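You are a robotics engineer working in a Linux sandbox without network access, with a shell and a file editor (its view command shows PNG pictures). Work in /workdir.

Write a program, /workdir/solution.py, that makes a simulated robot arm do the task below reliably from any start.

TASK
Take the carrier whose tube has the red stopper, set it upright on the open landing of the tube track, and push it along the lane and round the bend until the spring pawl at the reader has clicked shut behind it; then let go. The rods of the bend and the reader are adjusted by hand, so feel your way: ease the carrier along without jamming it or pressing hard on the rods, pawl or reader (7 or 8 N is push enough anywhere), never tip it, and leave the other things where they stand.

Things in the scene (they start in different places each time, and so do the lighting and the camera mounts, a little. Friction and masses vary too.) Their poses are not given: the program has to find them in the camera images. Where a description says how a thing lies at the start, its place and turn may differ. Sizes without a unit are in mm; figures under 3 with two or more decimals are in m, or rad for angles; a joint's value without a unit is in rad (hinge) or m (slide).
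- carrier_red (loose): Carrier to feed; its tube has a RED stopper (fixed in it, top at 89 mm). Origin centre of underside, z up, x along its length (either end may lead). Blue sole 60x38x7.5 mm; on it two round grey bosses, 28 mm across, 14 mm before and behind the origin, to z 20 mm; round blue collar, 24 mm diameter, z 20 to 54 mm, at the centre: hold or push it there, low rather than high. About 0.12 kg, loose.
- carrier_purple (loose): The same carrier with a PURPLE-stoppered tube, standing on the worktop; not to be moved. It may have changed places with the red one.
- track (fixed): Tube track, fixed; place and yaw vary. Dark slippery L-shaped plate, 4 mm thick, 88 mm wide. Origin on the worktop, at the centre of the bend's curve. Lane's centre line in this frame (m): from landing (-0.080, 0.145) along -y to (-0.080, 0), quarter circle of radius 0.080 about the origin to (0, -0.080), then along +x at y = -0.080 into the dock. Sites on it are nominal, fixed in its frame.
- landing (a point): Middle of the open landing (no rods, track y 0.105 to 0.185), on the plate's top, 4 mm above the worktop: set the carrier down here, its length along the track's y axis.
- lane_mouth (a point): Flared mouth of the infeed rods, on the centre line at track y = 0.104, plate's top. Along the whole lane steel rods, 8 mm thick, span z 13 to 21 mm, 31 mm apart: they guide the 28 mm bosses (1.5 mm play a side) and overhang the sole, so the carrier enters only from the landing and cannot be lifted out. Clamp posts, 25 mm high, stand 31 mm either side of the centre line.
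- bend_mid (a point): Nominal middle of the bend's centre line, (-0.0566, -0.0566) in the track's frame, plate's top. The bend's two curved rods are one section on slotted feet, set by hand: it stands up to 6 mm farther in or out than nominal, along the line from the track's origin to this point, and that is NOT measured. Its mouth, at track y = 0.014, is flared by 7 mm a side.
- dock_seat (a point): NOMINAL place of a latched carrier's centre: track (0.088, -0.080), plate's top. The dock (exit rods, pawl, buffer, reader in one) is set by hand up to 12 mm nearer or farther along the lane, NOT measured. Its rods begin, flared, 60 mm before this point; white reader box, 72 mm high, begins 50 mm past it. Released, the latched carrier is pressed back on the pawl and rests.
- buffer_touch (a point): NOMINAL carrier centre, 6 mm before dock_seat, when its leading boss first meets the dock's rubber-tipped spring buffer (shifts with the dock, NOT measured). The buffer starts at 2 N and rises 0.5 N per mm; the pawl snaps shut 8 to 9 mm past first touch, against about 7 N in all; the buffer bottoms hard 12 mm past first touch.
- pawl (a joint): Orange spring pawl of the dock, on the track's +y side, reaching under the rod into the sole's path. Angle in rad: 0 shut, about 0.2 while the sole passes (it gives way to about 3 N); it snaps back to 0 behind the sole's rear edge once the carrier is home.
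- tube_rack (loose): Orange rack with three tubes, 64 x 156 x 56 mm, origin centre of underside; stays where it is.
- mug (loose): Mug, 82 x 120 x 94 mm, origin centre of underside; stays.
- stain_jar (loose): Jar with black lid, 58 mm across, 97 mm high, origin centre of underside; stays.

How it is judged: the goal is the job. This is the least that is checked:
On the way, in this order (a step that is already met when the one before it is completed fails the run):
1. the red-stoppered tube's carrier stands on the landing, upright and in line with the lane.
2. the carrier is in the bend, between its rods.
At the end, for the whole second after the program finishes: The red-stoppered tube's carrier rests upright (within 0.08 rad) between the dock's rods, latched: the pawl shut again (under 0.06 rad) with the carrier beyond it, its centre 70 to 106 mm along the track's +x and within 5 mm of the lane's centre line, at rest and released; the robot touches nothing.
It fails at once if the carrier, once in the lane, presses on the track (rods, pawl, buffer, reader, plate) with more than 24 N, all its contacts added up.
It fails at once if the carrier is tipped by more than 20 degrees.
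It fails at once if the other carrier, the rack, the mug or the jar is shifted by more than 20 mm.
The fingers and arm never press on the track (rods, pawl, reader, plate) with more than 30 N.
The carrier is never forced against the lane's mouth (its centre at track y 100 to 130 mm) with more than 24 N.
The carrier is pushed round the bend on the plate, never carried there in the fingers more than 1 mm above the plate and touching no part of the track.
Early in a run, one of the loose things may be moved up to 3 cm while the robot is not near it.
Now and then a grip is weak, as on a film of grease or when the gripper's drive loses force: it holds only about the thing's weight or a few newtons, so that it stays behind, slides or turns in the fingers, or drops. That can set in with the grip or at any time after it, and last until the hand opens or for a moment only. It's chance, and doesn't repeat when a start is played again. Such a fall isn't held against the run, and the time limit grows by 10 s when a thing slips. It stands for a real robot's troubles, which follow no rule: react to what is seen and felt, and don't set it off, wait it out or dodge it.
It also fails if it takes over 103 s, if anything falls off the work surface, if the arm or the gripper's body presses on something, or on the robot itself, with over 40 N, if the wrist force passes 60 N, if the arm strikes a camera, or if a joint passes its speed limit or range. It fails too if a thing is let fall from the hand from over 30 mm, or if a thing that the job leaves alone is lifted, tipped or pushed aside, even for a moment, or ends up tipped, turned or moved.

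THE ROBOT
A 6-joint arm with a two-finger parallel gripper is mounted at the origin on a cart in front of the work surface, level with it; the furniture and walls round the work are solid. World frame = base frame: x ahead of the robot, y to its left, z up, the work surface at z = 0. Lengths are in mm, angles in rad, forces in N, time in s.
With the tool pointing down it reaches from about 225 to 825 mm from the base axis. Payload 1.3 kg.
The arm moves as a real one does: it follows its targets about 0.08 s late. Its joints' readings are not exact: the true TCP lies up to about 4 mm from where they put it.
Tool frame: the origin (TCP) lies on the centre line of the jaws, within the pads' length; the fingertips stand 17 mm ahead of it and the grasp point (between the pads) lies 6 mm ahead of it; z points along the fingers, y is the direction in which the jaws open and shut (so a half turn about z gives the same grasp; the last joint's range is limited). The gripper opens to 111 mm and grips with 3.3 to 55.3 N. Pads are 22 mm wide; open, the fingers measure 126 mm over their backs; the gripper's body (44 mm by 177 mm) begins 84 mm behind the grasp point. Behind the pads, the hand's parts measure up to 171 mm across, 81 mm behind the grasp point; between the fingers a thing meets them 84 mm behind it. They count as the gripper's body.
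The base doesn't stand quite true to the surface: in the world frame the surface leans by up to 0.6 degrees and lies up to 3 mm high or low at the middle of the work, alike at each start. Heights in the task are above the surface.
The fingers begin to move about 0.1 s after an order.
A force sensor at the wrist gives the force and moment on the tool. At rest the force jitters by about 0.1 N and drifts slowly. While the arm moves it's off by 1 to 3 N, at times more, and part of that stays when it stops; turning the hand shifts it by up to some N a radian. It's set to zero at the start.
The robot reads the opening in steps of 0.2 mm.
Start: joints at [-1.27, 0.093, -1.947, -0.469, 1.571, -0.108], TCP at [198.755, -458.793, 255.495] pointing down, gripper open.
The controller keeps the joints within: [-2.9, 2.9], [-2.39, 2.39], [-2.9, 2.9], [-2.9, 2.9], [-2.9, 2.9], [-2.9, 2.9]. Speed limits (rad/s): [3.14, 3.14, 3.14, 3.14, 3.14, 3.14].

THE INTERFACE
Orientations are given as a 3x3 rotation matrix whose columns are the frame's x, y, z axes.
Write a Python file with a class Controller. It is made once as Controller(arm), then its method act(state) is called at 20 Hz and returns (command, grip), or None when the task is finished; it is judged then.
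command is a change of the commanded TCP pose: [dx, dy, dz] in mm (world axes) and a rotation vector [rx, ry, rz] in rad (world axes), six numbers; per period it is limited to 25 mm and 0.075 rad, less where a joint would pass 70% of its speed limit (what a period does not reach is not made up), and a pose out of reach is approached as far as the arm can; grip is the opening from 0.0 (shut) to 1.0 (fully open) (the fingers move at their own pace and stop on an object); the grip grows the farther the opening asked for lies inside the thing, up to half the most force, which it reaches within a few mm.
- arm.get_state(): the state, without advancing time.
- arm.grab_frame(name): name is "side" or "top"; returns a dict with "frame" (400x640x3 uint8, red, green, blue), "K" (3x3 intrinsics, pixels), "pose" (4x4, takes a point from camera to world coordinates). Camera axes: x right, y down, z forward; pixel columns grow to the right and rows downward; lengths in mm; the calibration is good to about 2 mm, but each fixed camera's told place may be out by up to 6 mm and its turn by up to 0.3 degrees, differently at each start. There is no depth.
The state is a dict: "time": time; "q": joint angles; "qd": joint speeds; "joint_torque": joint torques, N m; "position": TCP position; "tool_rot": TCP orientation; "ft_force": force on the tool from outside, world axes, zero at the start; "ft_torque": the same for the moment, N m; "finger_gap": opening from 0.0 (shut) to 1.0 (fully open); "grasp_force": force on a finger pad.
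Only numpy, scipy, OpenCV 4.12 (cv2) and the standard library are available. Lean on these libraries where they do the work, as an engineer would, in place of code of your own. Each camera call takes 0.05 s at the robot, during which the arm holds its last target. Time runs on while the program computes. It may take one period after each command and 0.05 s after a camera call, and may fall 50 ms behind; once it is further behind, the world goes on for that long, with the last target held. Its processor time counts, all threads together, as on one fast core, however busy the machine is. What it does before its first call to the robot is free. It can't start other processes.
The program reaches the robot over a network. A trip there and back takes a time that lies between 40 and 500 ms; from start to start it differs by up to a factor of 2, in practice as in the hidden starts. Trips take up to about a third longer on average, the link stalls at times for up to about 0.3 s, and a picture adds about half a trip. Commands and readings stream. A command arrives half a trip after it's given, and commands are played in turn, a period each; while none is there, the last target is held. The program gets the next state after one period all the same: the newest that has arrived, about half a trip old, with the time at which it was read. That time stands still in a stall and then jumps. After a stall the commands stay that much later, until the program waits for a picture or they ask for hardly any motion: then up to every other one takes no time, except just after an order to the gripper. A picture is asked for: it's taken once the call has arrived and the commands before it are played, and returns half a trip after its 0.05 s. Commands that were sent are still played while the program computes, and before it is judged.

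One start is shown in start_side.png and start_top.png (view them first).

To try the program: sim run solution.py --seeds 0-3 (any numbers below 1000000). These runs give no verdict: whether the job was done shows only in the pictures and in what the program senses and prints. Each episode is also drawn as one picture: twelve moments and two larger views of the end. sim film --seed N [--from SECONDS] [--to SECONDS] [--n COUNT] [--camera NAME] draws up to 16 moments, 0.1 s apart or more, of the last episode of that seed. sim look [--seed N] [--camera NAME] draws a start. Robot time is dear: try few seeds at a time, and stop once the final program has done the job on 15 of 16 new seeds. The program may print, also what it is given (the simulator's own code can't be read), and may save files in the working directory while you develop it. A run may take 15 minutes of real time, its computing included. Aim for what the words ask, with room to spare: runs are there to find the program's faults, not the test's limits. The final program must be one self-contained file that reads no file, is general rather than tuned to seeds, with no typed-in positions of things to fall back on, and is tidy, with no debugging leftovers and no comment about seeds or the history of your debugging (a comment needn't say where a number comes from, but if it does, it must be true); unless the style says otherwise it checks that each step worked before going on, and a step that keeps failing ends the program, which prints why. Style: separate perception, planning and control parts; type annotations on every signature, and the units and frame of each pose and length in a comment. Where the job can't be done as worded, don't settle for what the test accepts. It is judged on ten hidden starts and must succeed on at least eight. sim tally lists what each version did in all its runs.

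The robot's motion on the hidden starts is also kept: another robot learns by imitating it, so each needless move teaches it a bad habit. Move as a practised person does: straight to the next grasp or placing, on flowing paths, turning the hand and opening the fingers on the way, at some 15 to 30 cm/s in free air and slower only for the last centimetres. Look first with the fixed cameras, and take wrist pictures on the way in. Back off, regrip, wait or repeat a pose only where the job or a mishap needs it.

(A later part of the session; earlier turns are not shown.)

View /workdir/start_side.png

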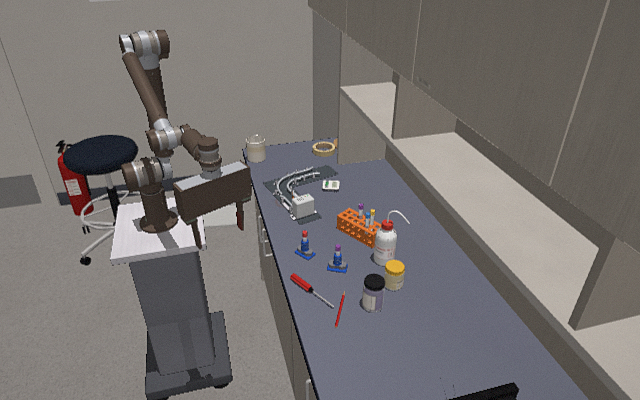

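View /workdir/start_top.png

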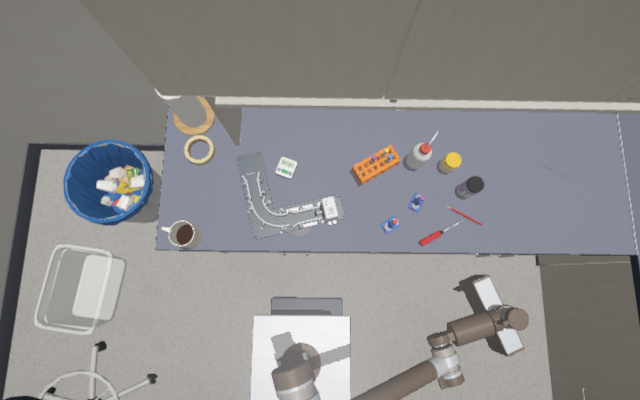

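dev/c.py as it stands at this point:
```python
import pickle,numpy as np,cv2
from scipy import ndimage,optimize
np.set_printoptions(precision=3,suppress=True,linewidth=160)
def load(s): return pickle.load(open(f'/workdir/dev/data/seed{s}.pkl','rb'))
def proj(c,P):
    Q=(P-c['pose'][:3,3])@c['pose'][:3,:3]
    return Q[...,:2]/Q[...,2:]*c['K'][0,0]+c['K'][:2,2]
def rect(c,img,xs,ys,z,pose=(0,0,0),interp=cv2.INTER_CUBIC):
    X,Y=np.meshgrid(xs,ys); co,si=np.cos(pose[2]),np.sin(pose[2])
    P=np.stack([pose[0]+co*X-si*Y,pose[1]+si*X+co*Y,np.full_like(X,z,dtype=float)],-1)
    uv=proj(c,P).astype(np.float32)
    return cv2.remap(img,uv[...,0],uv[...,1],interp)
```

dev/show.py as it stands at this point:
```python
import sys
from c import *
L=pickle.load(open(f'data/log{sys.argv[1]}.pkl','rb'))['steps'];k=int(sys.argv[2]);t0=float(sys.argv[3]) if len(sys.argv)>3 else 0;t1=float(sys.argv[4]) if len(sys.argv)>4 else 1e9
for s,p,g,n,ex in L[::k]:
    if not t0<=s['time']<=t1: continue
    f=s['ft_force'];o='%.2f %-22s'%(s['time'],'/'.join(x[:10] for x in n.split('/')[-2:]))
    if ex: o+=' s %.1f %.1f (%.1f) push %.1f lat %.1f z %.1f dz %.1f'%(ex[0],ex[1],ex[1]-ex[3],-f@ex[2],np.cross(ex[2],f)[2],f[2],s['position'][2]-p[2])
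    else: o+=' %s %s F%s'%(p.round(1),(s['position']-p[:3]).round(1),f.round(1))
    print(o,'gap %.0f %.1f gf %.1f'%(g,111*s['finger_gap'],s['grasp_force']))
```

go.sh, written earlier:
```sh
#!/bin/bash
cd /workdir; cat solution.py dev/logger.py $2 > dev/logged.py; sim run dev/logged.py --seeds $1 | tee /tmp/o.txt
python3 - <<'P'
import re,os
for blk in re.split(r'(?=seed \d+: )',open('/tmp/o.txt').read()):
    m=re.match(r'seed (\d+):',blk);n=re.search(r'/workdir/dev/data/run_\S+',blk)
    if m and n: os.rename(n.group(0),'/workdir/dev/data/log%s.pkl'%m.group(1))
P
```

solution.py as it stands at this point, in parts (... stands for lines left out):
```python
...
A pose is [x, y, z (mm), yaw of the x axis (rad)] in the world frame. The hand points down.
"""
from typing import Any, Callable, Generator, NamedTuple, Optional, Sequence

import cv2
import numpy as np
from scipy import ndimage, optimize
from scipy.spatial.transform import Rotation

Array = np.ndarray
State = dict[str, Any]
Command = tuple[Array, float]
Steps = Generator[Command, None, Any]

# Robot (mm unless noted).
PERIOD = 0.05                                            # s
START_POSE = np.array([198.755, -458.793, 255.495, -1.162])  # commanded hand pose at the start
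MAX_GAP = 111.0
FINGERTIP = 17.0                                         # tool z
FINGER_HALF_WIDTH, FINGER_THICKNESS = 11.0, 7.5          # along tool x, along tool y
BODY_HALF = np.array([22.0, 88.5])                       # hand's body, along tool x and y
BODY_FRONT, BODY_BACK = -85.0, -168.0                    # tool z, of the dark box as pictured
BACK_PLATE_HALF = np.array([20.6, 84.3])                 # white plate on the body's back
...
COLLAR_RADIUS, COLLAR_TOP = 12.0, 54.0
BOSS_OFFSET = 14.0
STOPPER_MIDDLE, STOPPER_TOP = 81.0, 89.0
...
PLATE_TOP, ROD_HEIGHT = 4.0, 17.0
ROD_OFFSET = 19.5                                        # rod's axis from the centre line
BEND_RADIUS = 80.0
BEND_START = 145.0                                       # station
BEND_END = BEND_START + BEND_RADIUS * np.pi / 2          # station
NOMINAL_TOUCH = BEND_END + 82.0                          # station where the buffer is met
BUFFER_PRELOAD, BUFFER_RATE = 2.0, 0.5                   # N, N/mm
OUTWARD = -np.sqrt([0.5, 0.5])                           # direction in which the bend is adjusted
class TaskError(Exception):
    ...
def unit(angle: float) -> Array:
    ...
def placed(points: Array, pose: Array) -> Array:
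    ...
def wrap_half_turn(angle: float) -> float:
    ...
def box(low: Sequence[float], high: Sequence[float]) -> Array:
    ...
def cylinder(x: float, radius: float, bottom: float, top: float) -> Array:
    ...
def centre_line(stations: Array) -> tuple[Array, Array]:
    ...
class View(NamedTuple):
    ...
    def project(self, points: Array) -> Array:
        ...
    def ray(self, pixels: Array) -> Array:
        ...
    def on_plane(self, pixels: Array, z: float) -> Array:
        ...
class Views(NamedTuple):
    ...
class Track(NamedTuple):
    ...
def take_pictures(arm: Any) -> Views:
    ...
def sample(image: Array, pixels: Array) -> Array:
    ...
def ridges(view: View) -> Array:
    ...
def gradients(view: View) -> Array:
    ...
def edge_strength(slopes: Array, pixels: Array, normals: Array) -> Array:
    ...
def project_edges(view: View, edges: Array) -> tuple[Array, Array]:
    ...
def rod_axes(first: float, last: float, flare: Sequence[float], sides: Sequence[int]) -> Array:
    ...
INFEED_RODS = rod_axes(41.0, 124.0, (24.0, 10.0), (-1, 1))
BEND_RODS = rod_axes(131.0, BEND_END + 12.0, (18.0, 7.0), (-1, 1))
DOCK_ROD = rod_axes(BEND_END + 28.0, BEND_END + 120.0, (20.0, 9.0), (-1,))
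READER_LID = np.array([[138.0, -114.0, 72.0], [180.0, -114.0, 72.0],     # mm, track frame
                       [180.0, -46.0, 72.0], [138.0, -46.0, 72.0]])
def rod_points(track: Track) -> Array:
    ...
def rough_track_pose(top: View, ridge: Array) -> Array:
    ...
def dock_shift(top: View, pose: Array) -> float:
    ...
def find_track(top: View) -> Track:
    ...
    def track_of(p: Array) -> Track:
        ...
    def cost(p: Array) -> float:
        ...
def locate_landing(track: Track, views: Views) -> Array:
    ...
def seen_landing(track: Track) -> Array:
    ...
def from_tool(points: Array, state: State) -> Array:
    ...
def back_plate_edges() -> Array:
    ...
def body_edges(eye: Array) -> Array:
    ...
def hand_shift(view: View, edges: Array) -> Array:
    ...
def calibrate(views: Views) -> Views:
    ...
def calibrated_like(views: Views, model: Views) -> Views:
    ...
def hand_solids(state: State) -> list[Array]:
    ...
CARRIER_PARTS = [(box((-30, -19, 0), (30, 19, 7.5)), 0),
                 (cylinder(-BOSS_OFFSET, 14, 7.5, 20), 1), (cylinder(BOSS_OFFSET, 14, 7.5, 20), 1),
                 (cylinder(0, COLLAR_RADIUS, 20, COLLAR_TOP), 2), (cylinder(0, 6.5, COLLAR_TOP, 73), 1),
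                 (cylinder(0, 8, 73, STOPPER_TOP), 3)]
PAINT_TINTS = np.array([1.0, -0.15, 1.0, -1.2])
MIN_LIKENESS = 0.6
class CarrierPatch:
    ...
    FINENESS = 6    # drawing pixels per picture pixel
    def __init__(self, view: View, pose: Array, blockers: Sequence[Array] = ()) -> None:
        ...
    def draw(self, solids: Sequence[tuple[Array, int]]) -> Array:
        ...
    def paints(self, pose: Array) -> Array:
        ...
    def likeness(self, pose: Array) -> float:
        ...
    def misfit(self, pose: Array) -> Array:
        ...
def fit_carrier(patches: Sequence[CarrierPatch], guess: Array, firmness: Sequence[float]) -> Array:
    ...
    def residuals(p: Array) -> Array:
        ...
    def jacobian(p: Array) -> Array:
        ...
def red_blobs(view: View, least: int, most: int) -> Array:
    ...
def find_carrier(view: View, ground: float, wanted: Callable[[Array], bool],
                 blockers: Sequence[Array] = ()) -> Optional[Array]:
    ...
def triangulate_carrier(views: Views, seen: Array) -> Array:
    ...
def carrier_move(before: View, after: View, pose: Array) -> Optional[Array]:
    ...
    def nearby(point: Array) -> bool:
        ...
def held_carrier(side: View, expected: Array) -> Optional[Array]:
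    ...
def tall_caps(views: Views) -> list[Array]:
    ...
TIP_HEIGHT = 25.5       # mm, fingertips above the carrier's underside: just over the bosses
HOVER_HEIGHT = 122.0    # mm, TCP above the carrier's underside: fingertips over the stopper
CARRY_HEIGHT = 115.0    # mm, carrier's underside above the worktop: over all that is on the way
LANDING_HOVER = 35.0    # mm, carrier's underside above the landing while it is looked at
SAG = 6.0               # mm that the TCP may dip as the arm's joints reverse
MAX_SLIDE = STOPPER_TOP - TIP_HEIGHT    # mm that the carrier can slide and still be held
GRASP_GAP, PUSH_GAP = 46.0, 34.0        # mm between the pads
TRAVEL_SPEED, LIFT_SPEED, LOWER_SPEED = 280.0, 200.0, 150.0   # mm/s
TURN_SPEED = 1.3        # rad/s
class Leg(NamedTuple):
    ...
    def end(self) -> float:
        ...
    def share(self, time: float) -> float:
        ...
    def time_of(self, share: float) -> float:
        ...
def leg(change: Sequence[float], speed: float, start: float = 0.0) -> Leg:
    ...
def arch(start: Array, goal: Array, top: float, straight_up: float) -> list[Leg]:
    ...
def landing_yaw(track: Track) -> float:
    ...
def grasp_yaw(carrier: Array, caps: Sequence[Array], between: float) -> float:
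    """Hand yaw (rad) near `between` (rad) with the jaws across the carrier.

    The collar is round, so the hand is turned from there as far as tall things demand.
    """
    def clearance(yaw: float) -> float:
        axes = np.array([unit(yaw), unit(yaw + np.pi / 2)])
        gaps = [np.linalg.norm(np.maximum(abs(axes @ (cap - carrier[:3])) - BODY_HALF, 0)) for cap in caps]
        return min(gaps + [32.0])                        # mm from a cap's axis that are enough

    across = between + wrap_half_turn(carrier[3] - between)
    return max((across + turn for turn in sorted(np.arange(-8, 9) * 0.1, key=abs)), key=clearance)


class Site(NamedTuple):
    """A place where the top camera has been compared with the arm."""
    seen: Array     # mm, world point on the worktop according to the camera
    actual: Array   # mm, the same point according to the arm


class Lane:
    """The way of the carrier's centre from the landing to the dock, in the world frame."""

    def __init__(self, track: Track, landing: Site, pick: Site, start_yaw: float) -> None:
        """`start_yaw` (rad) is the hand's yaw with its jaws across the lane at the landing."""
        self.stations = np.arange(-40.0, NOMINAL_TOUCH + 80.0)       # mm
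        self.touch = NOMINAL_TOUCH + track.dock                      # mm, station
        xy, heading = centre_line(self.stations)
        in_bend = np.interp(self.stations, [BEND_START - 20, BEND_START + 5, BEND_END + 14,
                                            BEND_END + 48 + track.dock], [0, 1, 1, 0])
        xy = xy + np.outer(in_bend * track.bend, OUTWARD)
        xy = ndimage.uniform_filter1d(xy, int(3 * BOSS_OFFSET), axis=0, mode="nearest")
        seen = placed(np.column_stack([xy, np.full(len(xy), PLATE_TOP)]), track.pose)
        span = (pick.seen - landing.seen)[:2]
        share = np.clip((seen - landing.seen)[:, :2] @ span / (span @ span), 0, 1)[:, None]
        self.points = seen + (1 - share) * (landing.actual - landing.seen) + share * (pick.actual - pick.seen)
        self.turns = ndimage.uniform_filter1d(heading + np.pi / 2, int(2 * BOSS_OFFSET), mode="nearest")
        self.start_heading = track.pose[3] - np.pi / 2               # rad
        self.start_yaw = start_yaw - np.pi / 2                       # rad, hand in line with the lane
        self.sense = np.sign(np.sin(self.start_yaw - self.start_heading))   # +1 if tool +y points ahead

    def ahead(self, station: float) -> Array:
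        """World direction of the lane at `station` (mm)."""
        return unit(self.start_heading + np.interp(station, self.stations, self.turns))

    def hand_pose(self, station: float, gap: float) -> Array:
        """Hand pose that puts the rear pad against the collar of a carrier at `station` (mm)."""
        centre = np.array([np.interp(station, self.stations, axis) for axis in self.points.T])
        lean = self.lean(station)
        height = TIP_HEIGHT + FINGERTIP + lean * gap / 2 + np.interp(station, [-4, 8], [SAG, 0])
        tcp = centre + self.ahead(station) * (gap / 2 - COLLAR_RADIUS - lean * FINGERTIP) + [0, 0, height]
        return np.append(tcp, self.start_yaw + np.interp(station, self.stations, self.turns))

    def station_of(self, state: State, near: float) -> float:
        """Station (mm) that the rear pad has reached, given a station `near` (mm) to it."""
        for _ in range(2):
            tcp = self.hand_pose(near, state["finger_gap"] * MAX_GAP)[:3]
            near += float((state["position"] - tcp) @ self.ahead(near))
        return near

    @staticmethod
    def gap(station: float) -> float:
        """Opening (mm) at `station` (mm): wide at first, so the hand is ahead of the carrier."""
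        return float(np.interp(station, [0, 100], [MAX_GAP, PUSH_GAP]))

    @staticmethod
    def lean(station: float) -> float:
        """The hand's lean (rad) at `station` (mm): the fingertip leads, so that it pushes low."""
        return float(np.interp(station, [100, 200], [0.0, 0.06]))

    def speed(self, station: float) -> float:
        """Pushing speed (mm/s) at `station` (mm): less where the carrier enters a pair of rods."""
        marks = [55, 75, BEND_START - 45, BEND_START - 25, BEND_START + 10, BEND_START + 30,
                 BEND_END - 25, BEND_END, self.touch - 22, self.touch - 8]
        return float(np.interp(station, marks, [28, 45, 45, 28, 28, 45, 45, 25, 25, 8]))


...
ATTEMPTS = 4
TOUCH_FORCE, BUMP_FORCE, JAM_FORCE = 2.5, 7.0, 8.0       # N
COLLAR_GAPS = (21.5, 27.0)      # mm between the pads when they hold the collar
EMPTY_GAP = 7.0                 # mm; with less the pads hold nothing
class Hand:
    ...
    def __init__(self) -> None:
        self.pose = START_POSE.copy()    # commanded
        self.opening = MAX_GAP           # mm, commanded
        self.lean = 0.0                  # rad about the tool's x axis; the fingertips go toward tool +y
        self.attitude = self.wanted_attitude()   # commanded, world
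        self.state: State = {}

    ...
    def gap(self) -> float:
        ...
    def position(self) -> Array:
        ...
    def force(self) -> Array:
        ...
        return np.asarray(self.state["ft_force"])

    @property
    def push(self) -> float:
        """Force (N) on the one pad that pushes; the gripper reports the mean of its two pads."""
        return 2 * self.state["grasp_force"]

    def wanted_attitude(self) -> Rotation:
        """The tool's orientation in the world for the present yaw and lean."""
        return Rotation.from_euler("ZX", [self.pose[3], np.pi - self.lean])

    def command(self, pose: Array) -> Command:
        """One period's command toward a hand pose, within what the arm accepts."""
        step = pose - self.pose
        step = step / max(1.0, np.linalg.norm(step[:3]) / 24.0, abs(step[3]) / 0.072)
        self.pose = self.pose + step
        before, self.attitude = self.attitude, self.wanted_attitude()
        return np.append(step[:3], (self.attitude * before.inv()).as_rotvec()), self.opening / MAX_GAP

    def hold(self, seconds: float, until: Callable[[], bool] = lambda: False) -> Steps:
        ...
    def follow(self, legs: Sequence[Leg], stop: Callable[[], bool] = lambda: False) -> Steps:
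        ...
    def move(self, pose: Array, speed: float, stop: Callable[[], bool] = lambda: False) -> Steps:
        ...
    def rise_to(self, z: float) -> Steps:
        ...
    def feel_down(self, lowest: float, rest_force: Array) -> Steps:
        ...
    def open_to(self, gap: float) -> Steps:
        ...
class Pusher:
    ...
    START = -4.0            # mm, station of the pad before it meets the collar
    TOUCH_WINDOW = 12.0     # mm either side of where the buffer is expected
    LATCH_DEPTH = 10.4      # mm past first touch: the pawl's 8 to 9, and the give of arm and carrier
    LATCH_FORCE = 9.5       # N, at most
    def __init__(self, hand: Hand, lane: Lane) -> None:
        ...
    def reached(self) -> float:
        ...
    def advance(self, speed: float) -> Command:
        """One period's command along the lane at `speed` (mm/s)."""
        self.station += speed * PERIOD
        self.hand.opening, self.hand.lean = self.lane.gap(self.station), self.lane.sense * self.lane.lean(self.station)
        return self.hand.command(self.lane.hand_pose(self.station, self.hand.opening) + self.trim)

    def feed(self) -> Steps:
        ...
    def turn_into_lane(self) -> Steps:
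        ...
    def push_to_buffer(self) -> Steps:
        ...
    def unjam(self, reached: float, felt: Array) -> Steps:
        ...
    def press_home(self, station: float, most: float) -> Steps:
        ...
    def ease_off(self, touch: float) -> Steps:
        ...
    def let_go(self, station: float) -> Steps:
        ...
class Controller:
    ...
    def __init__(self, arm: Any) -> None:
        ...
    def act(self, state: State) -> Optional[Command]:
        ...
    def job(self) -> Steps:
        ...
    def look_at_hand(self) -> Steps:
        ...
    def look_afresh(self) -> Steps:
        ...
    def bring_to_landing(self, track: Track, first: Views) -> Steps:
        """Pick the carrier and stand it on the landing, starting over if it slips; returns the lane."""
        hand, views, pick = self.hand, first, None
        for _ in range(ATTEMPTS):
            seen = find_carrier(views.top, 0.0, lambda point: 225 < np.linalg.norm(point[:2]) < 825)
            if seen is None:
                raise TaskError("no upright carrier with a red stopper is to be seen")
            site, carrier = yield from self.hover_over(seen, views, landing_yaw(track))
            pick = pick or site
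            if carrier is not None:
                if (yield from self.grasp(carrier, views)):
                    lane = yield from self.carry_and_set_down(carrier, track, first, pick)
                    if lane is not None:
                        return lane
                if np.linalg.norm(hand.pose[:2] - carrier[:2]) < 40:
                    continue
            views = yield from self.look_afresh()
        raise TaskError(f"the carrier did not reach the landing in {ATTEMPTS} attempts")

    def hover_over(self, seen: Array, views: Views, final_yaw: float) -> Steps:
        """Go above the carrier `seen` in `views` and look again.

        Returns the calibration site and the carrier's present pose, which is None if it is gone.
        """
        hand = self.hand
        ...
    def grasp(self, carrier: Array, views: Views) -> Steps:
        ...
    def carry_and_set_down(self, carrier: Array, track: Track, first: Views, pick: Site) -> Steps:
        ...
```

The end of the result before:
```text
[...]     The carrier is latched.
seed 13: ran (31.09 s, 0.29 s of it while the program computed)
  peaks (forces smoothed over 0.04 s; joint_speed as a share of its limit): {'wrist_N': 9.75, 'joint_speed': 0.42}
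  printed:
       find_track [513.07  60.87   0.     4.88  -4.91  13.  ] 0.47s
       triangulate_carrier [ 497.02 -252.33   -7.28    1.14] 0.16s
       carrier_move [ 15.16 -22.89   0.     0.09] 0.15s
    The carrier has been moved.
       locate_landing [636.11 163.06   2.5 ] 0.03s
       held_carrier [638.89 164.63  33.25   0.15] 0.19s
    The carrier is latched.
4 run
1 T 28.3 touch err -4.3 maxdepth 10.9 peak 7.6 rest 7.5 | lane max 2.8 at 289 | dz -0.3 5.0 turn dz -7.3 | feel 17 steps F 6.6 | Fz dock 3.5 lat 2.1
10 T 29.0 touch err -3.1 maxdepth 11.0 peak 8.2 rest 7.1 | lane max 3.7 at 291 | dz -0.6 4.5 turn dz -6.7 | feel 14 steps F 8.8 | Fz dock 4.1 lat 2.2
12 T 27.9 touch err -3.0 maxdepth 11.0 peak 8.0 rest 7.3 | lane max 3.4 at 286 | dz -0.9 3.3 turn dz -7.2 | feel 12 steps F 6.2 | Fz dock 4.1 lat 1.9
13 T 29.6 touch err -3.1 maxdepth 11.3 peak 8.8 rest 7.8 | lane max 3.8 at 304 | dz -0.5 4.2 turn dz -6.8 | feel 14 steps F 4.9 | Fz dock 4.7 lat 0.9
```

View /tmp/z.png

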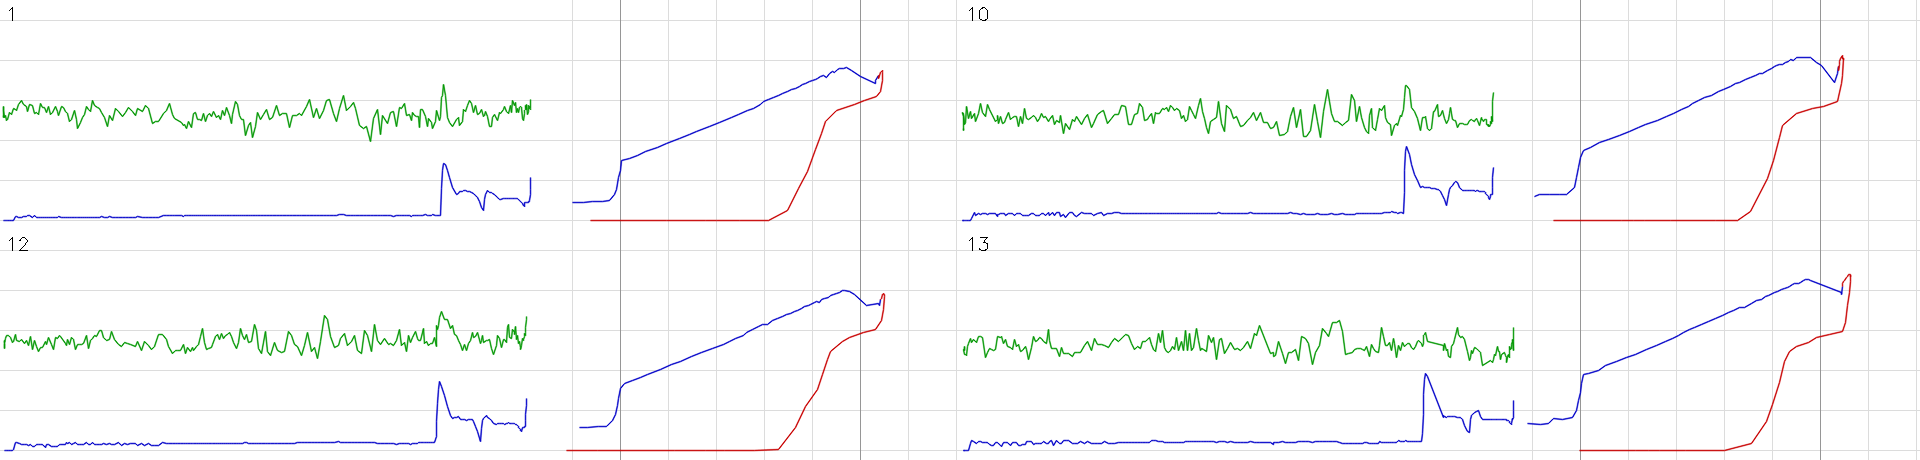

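```bash
cd /workdir/dev; python3 - <<'E'
from c import *
for sd in (5,9,1,10,12,13):
    L=pickle.load(open(f'data/log{sd}.pkl','rb'))['steps']
    i0=[i for i,x in enumerate(L) if 'turn_into' in x[3]][0]
    z0=L[i0-1][1][2];pb=[x for x in L if 'push_to' in x[3]]
    print(sd,'push z',pb[20][1][2].round(1),np.array([x[0]['position'][2]-pb[20][1][2] for x in L[i0-4:i0+54:3]]).round(1))
    pre=pb[-25:-5];ph=[x for x in L if 'press_home' in x[3] and x[0]['grasp_force']>3]
    dF=np.mean([x[0]['ft_force'] for x in ph],0)-np.mean([x[0]['ft_force'] for x in pre],0);dM=1000*(np.mean([x[0]['ft_torque'] for x in ph],0)-np.mean([x[0]['ft_torque'] for x in pre],0))
    R=ph[0][0]['tool_rot'];f=dF@R;m=dM@R
    print('   lean %.3f'%(R[:,2]@ph[0][4][2]),'F',f,'M',m,'contact z from sensor',(-17*f[2]-m[0])/f[1], 'lateral',(m[2]-17*f[0])/f[1])
E
python3 show.py 12 2 23 28
```

```text
5 push z 42.9 [ 3.   2.1  0.4  0.2  0.1  2.1  2.6  2.8  2.9  3.   3.1  3.1  3.2  3.2  4.3  4.3  2.8  1.2 -0.1 -0.1]
   lean -0.006 F [-1.744 -5.917 -3.556] M [1244.811 -388.923  -18.42 ] contact z from sensor 200.16995881283418 lateral -1.8982327223289204
9 push z 46.7 [-0.4 -0.9 -3.1 -3.5 -4.3  1.1  1.4  1.7  1.8  1.9  2.   2.1  2.1  2.1  4.1  3.8  2.6  0.5 -0.1  0. ]
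   lean -0.006 F [-1.671 -6.175 -3.953] M [1294.648 -352.157  -19.63 ] contact z from sensor 198.79046454594058 lateral -1.4222576628621384
1 push z 43.0 [-1.1 -1.1 -2.9 -1.8  0.8  4.7  5.   5.2  5.2  5.3  5.4  5.4  5.5  5.5  5.6  5.   2.9  1.5 -0.3 -0.2]
   lean 0.055 F [-1.341 -5.716 -2.798] M [1225.488 -306.182  -10.465] contact z from sensor 206.07216739236245 lateral -2.156287204414814
10 push z 44.8 [-0.8 -2.  -2.1 -0.8  1.4  4.5  5.5  5.7  5.7  5.8  5.8  5.9  5.9  5.9  6.   5.   3.5  2.   0.3 -0.6]
   lean 0.055 F [-2.201 -5.889 -3.884] M [1240.268 -444.815  -24.053] contact z from sensor 199.4103420892171 lateral -2.2686255235855355
12 push z 44.8 [-1.1 -1.1 -2.9 -2.2  1.5  4.9  4.3  4.5  4.6  4.7  4.8  4.8  4.8  5.   5.2  3.8  2.4  0.4 -0.1 -0.1]
   lean 0.054 F [-1.537 -5.969 -3.371] M [1222.211 -326.395  -11.221] contact z from sensor 195.16983543920108 lateral -2.499123926871983
13 push z 44.6 [-1.  -1.6 -2.9 -1.   1.5  5.   5.   5.2  5.2  5.4  5.4  5.5  5.5  5.5  5.7  5.   3.5  1.5 -0.2 -0.2]
   lean 0.054 F [-1.739 -6.124 -4.617] M [1261.885 -378.37   -18.995] contact z from sensor 193.23879883956855 lateral -1.7268338575183702
23.06 feed/push_to_bu        s 345.3 343.3 (-3.9) push 0.9 lat -0.0 z 0.8 dz -0.0 gap 34 33.9 gf 0.6
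23.15 feed/push_to_bu        s 346.1 343.9 (-3.3) push 1.3 lat -0.3 z 0.9 dz -0.0 gap 34 33.9 gf 0.7
23.25 feed/push_to_bu        s 346.9 344.0 (-3.1) push 2.2 lat -0.5 z 1.5 dz -0.1 gap 34 33.9 gf 1.1
23.35 feed/press_home        s 347.7 344.2 (-3.0) push 2.8 lat -0.6 z 2.0 dz -0.2 gap 34 33.9 gf 1.5
23.45 feed/press_home        s 348.5 344.7 (-2.5) push 3.5 lat -0.6 z 2.0 dz -0.2 gap 34 33.9 gf 1.7
23.54 feed/press_home        s 349.3 345.3 (-1.9) push 3.9 lat -0.7 z 1.9 dz -0.2 gap 34 33.9 gf 1.9
23.66 feed/press_home        s 350.1 346.3 (-0.9) push 4.2 lat -0.9 z 1.7 dz -0.3 gap 34 33.9 gf 2.1
23.75 feed/press_home        s 350.9 347.1 (-0.0) push 4.6 lat -0.8 z 2.1 dz -0.2 gap 34 33.9 gf 2.3
23.85 feed/press_home        s 351.7 348.0 (0.8) push 5.0 lat -0.5 z 1.9 dz -0.2 gap 34 33.9 gf 2.5
23.95 feed/press_home        s 352.4 348.7 (1.5) push 5.5 lat -0.9 z 2.3 dz -0.2 gap 34 33.9 gf 2.7
24.06 feed/press_home        s 353.0 349.3 (2.2) push 5.8 lat -1.0 z 2.4 dz -0.3 gap 34 33.9 gf 2.9
24.15 feed/press_home        s 353.6 349.7 (2.5) push 6.1 lat -1.3 z 2.8 dz -0.3 gap 34 34.2 gf 3.0
24.25 feed/press_home        s 354.1 350.1 (2.9) push 6.4 lat -1.3 z 3.0 dz -0.3 gap 34 34.2 gf 3.1
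24.35 feed/press_home        s 354.6 350.5 (3.4) push 6.3 lat -1.2 z 3.4 dz -0.3 gap 34 34.2 gf 3.2
24.46 feed/press_home        s 355.0 350.9 (3.8) push 6.6 lat -1.2 z 3.4 dz -0.3 gap 34 34.2 gf 3.3
24.55 feed/press_home        s 355.4 351.2 (4.1) push 7.0 lat -1.3 z 3.6 dz -0.3 gap 34 34.2 gf 3.4
24.64 feed/press_home        s 355.8 351.5 (4.4) push 7.0 lat -1.1 z 3.9 dz -0.4 gap 34 34.2 gf 3.5
24.75 feed/press_home        s 356.1 351.8 (4.7) push 7.3 lat -1.3 z 4.1 dz -0.4 gap 34 34.2 gf 3.6
24.85 feed/press_home        s 356.5 352.1 (4.9) push 7.5 lat -1.5 z 3.8 dz -0.4 gap 34 34.2 gf 3.6
24.95 feed/press_home        s 356.8 352.3 (5.2) push 7.5 lat -1.2 z 3.8 dz -0.4 gap 34 34.2 gf 3.7
25.05 feed/press_home        s 357.2 352.6 (5.4) push 7.5 lat -1.2 z 3.9 dz -0.4 gap 34 34.2 gf 3.8
25.16 feed/press_home        s 357.5 352.8 (5.7) push 7.9 lat -1.3 z 3.9 dz -0.4 gap 34 34.2 gf 3.8
25.26 feed/press_home        s 357.9 353.1 (5.9) push 7.8 lat -1.6 z 4.0 dz -0.4 gap 34 34.2 gf 3.9
25.35 feed/press_home        s 358.2 353.3 (6.1) push 7.6 lat -1.5 z 3.6 dz -0.4 gap 34 34.2 gf 3.9
25.45 feed/press_home        s 358.6 353.5 (6.4) push 7.8 lat -1.6 z 4.0 dz -0.4 gap 34 34.2 gf 4.0
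25.54 feed/press_home        s 358.9 353.9 (6.8) push 8.0 lat -1.8 z 4.0 dz -0.4 gap 34 34.2 gf 3.9
25.66 press_home/hold        s 359.1 354.9 (7.7) push 7.6 lat -0.2 z 3.6 dz -0.1 gap 34 34.2 gf 3.7
25.75 press_home/hold        s 359.1 355.0 (7.8) push 7.5 lat -0.5 z 3.3 dz -0.0 gap 34 34.2 gf 3.8
25.86 feed/ease_off          s 357.5 355.1 (7.9) push 8.1 lat -0.6 z 3.6 dz 0.0 gap 34 34.2 gf 3.9
25.95 feed/ease_off          s 355.9 355.1 (8.0) push 7.9 lat -0.6 z 3.7 dz 0.0 gap 34 34.2 gf 3.9
26.05 feed/ease_off          s 354.3 355.1 (8.0) push 8.1 lat -0.8 z 3.5 dz 0.0 gap 34 34.2 gf 3.9
26.15 feed/ease_off          s 352.7 355.2 (8.0) push 7.6 lat -0.2 z 3.7 dz -0.0 gap 34 34.2 gf 3.8
26.25 feed/ease_off          s 351.1 355.1 (7.9) push 6.3 lat -0.3 z 3.0 dz -0.0 gap 34 34.2 gf 3.2
26.35 feed/ease_off          s 349.5 354.3 (7.1) push 5.9 lat -0.1 z 2.5 dz 0.0 gap 34 34.2 gf 2.9
26.45 feed/ease_off          s 347.9 353.4 (6.3) push 5.4 lat 0.1 z 2.0 dz 0.0 gap 34 33.9 gf 2.7
26.55 feed/ease_off          s 346.3 352.8 (5.6) push 4.1 lat 0.2 z 1.7 dz 0.0 gap 34 33.9 gf 2.3
26.65 feed/ease_off          s 344.7 352.4 (5.2) push 2.8 lat 0.7 z 1.6 dz 0.0 gap 34 33.9 gf 1.5
26.75 let_go/follow          s 344.6 351.5 (4.3) push 0.9 lat 0.3 z 0.4 dz -0.7 gap 46 33.9 gf 0.6
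26.85 let_go/follow          s 344.6 349.8 (2.6) push -0.4 lat 0.1 z 0.7 dz -1.3 gap 46 33.9 gf 0.0
26.96 let_go/follow          s 344.6 347.7 (0.6) push 0.0 lat -0.1 z 0.2 dz -2.4 gap 46 33.9 gf 0.0
27.05 let_go/follow          s 344.6 343.2 (-4.0) push -0.1 lat 0.6 z 0.7 dz -7.1 gap 46 42.1 gf 0.0
27.15 let_go/follow          s 344.6 341.5 (-5.7) push -0.2 lat 0.1 z 0.4 dz -16.2 gap 46 45.5 gf 0.0
27.25 let_go/follow          s 344.6 341.0 (-6.2) push -0.4 lat -0.1 z -0.5 dz -26.8 gap 46 46.0 gf 0.0
27.36 let_go/follow          s 344.6 339.7 (-7.4) push 0.1 lat 0.3 z -0.3 dz -33.7 gap 46 46.0 gf 0.0
27.46 let_go/follow          s 344.6 339.3 (-7.9) push 1.3 lat 0.1 z -0.3 dz -35.6 gap 46 46.0 gf 0.0
27.55 let_go/follow          s 344.6 339.3 (-7.9) push -0.4 lat -0.1 z -0.0 dz -33.3 gap 46 46.0 gf 0.0
27.65 let_go/follow          s 344.6 339.3 (-7.9) push 0.1 lat -0.9 z -0.7 dz -24.6 gap 46 46.0 gf 0.0
27.75 let_go/follow          s 344.6 339.3 (-7.8) push 0.2 lat -0.6 z 0.7 dz -13.0 gap 46 46.0 gf 0.0
27.85                        [438.9 -55.3 122.    0.1] [-3.   0.4 -4.9] F[-0.4  0.2  0.4] gap 46 46.0 gf 0.0
```

```bash
cd /workdir; python3 - <<'E'
s=open('solution.py').read()
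def rep(a,b):
    global s
    assert s.count(a)==1,(s.count(a),a)
    s=s.replace(a,b)
rep("from scipy.spatial.transform import Rotation\n","")
rep('''        self.lean = 0.0                  # rad about the tool's x axis; the fingertips go toward tool +y
        self.attitude = self.wanted_attitude()   # commanded, world
''','')
rep(s[s.index("    def wanted_attitude"):s.index("    def command(self")],'')
rep('''        before, self.attitude = self.attitude, self.wanted_attitude()
        return np.append(step[:3], (self.attitude * before.inv()).as_rotvec()), self.opening / MAX_GAP
''','''        return np.array([*step[:3], 0.0, 0.0, step[3]]), self.opening / MAX_GAP
''')
rep('''        lean = self.lean(station)
''','')
rep(" + lean * gap / 2","");rep(" - lean * FINGERTIP","")
rep(s[s.index("    @staticmethod\n    def lean"):s.index("    def speed(self, station")],'')
rep("self.hand.opening, self.hand.lean = self.lane.gap(self.station), self.lane.sense * self.lane.lean(self.station)","self.hand.opening = self.lane.gap(self.station)")
rep('''        self.sense = np.sign(np.sin(self.start_yaw - self.start_heading))   # +1 if tool +y points ahead
''','')
open('solution.py','w').write(s)
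E
cat > dev/inject.py <<'E'

_B2=Controller
class Controller(_B2):
    n=0
    def act(self,state):
        c=super().act(state)
        if c is None: return None
        name=_LOG['steps'][-1][3]
        key=int(round(_LOG['calls'][0][1][0][2][0,3]))
        a,b,g={295:(0,400,24.6),310:(6,11,24.6),311:(22,24,24.4),285:(24,400,24.6),293:(22,26,24.4)}[key]
        if 'carry_and' in name or self.n: self.n+=1
        if 'hover_over' in name and self.n: self.n=1000
        if a<self.n<=b and self.hand.opening==0: c=(c[0],(g if self.n<a+14 else 0)/111)
        if 'push_to' in name and _LOG['steps'][-1][4][0]>70: self.steps=iter(())
        return c
E
dev/go.sh 2,3,4,5 dev/inject.py | grep -vE "calibrate|run_"
```

```text
seed 2: ran (22.5 s, 0.36 s of it while the program computed)
  peaks (forces smoothed over 0.04 s; joint_speed as a share of its limit): {'wrist_N': 5.17, 'joint_speed': 0.42}
  printed:
       find_track [511.03  46.31   0.     5.16  -3.99   2.  ] 0.38s
       triangulate_carrier [ 490.39 -245.36   -6.36    0.6 ] 0.16s
       carrier_move [14.52 10.37  0.    0.04] 0.16s
    The carrier has been moved.
    The carrier slipped.
       triangulate_carrier [ 502.35 -234.68   -6.59    0.57] 0.10s
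       carrier_move [0. 0. 0. 0.] 0.13s
       locate_landing [599.45 180.45   1.25] 0.04s
       held_carrier [601.55 181.1   32.91   0.48] 0.11s
seed 3: ran (19.09 s, 0.38 s of it while the program computed)
  peaks (forces smoothed over 0.04 s; joint_speed as a share of its limit): {'wrist_N': 3.83, 'joint_speed': 0.42}
  printed:
       find_track [500.43  90.66   0.     4.84  -2.55  -1.25] 0.45s
       triangulate_carrier [ 457.42 -315.41   -7.36    0.1 ] 0.10s
       carrier_move [0. 0. 0. 0.] 0.12s
    The carrier slipped.
       triangulate_carrier [ 457.3  -315.12   -8.65    0.1 ] 0.13s
       carrier_move [-11.57  -5.63   0.     0.12] 0.13s
    The carrier has been moved.
       locate_landing [632.73 194.24   1.75] 0.02s
       held_carrier [633.81 193.2   32.98   0.2 ] 0.12s
seed 4: ran (15.06 s, 0.28 s of it while the program computed)
  peaks (forces smoothed over 0.04 s; joint_speed as a share of its limit): {'wrist_N': 3.55, 'joint_speed': 0.42}
  printed:
       find_track [495.91  62.98   0.     5.15   1.23  -5.5 ] 0.52s
       triangulate_carrier [ 491.64 -429.32   -6.43    0.26] 0.12s
       carrier_move [0. 0. 0. 0.] 0.14s
       locate_landing [597.56 198.23   1.25] 0.03s
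       held_carrier [599.16 192.94  12.43   0.4 ] 0.11s
seed 5: ran (10.94 s, 0.22 s of it while the program computed)
  peaks (forces smoothed over 0.04 s; joint_speed as a share of its limit): {'wrist_N': 2.93, 'joint_speed': 0.3}
  printed:
       find_track [516.76  13.38   0.     4.89  -5.15  -3.25] 0.39s
       triangulate_carrier [ 475.73 -331.49   -7.63    1.46] 0.11s
       carrier_move [0. 0. 0. 0.] 0.11s
    The carrier slipped.
    Giving up: no upright carrier with a red stopper is to be seen.
seed 2 drawn, picture: /workdir/pics/film_28_2.png
seed 3 drawn, picture: /workdir/pics/film_28_3.png
seed 4 drawn, picture: /workdir/pics/film_28_4.png
seed 5 drawn, picture: /workdir/pics/film_28_5.png
4 run
```

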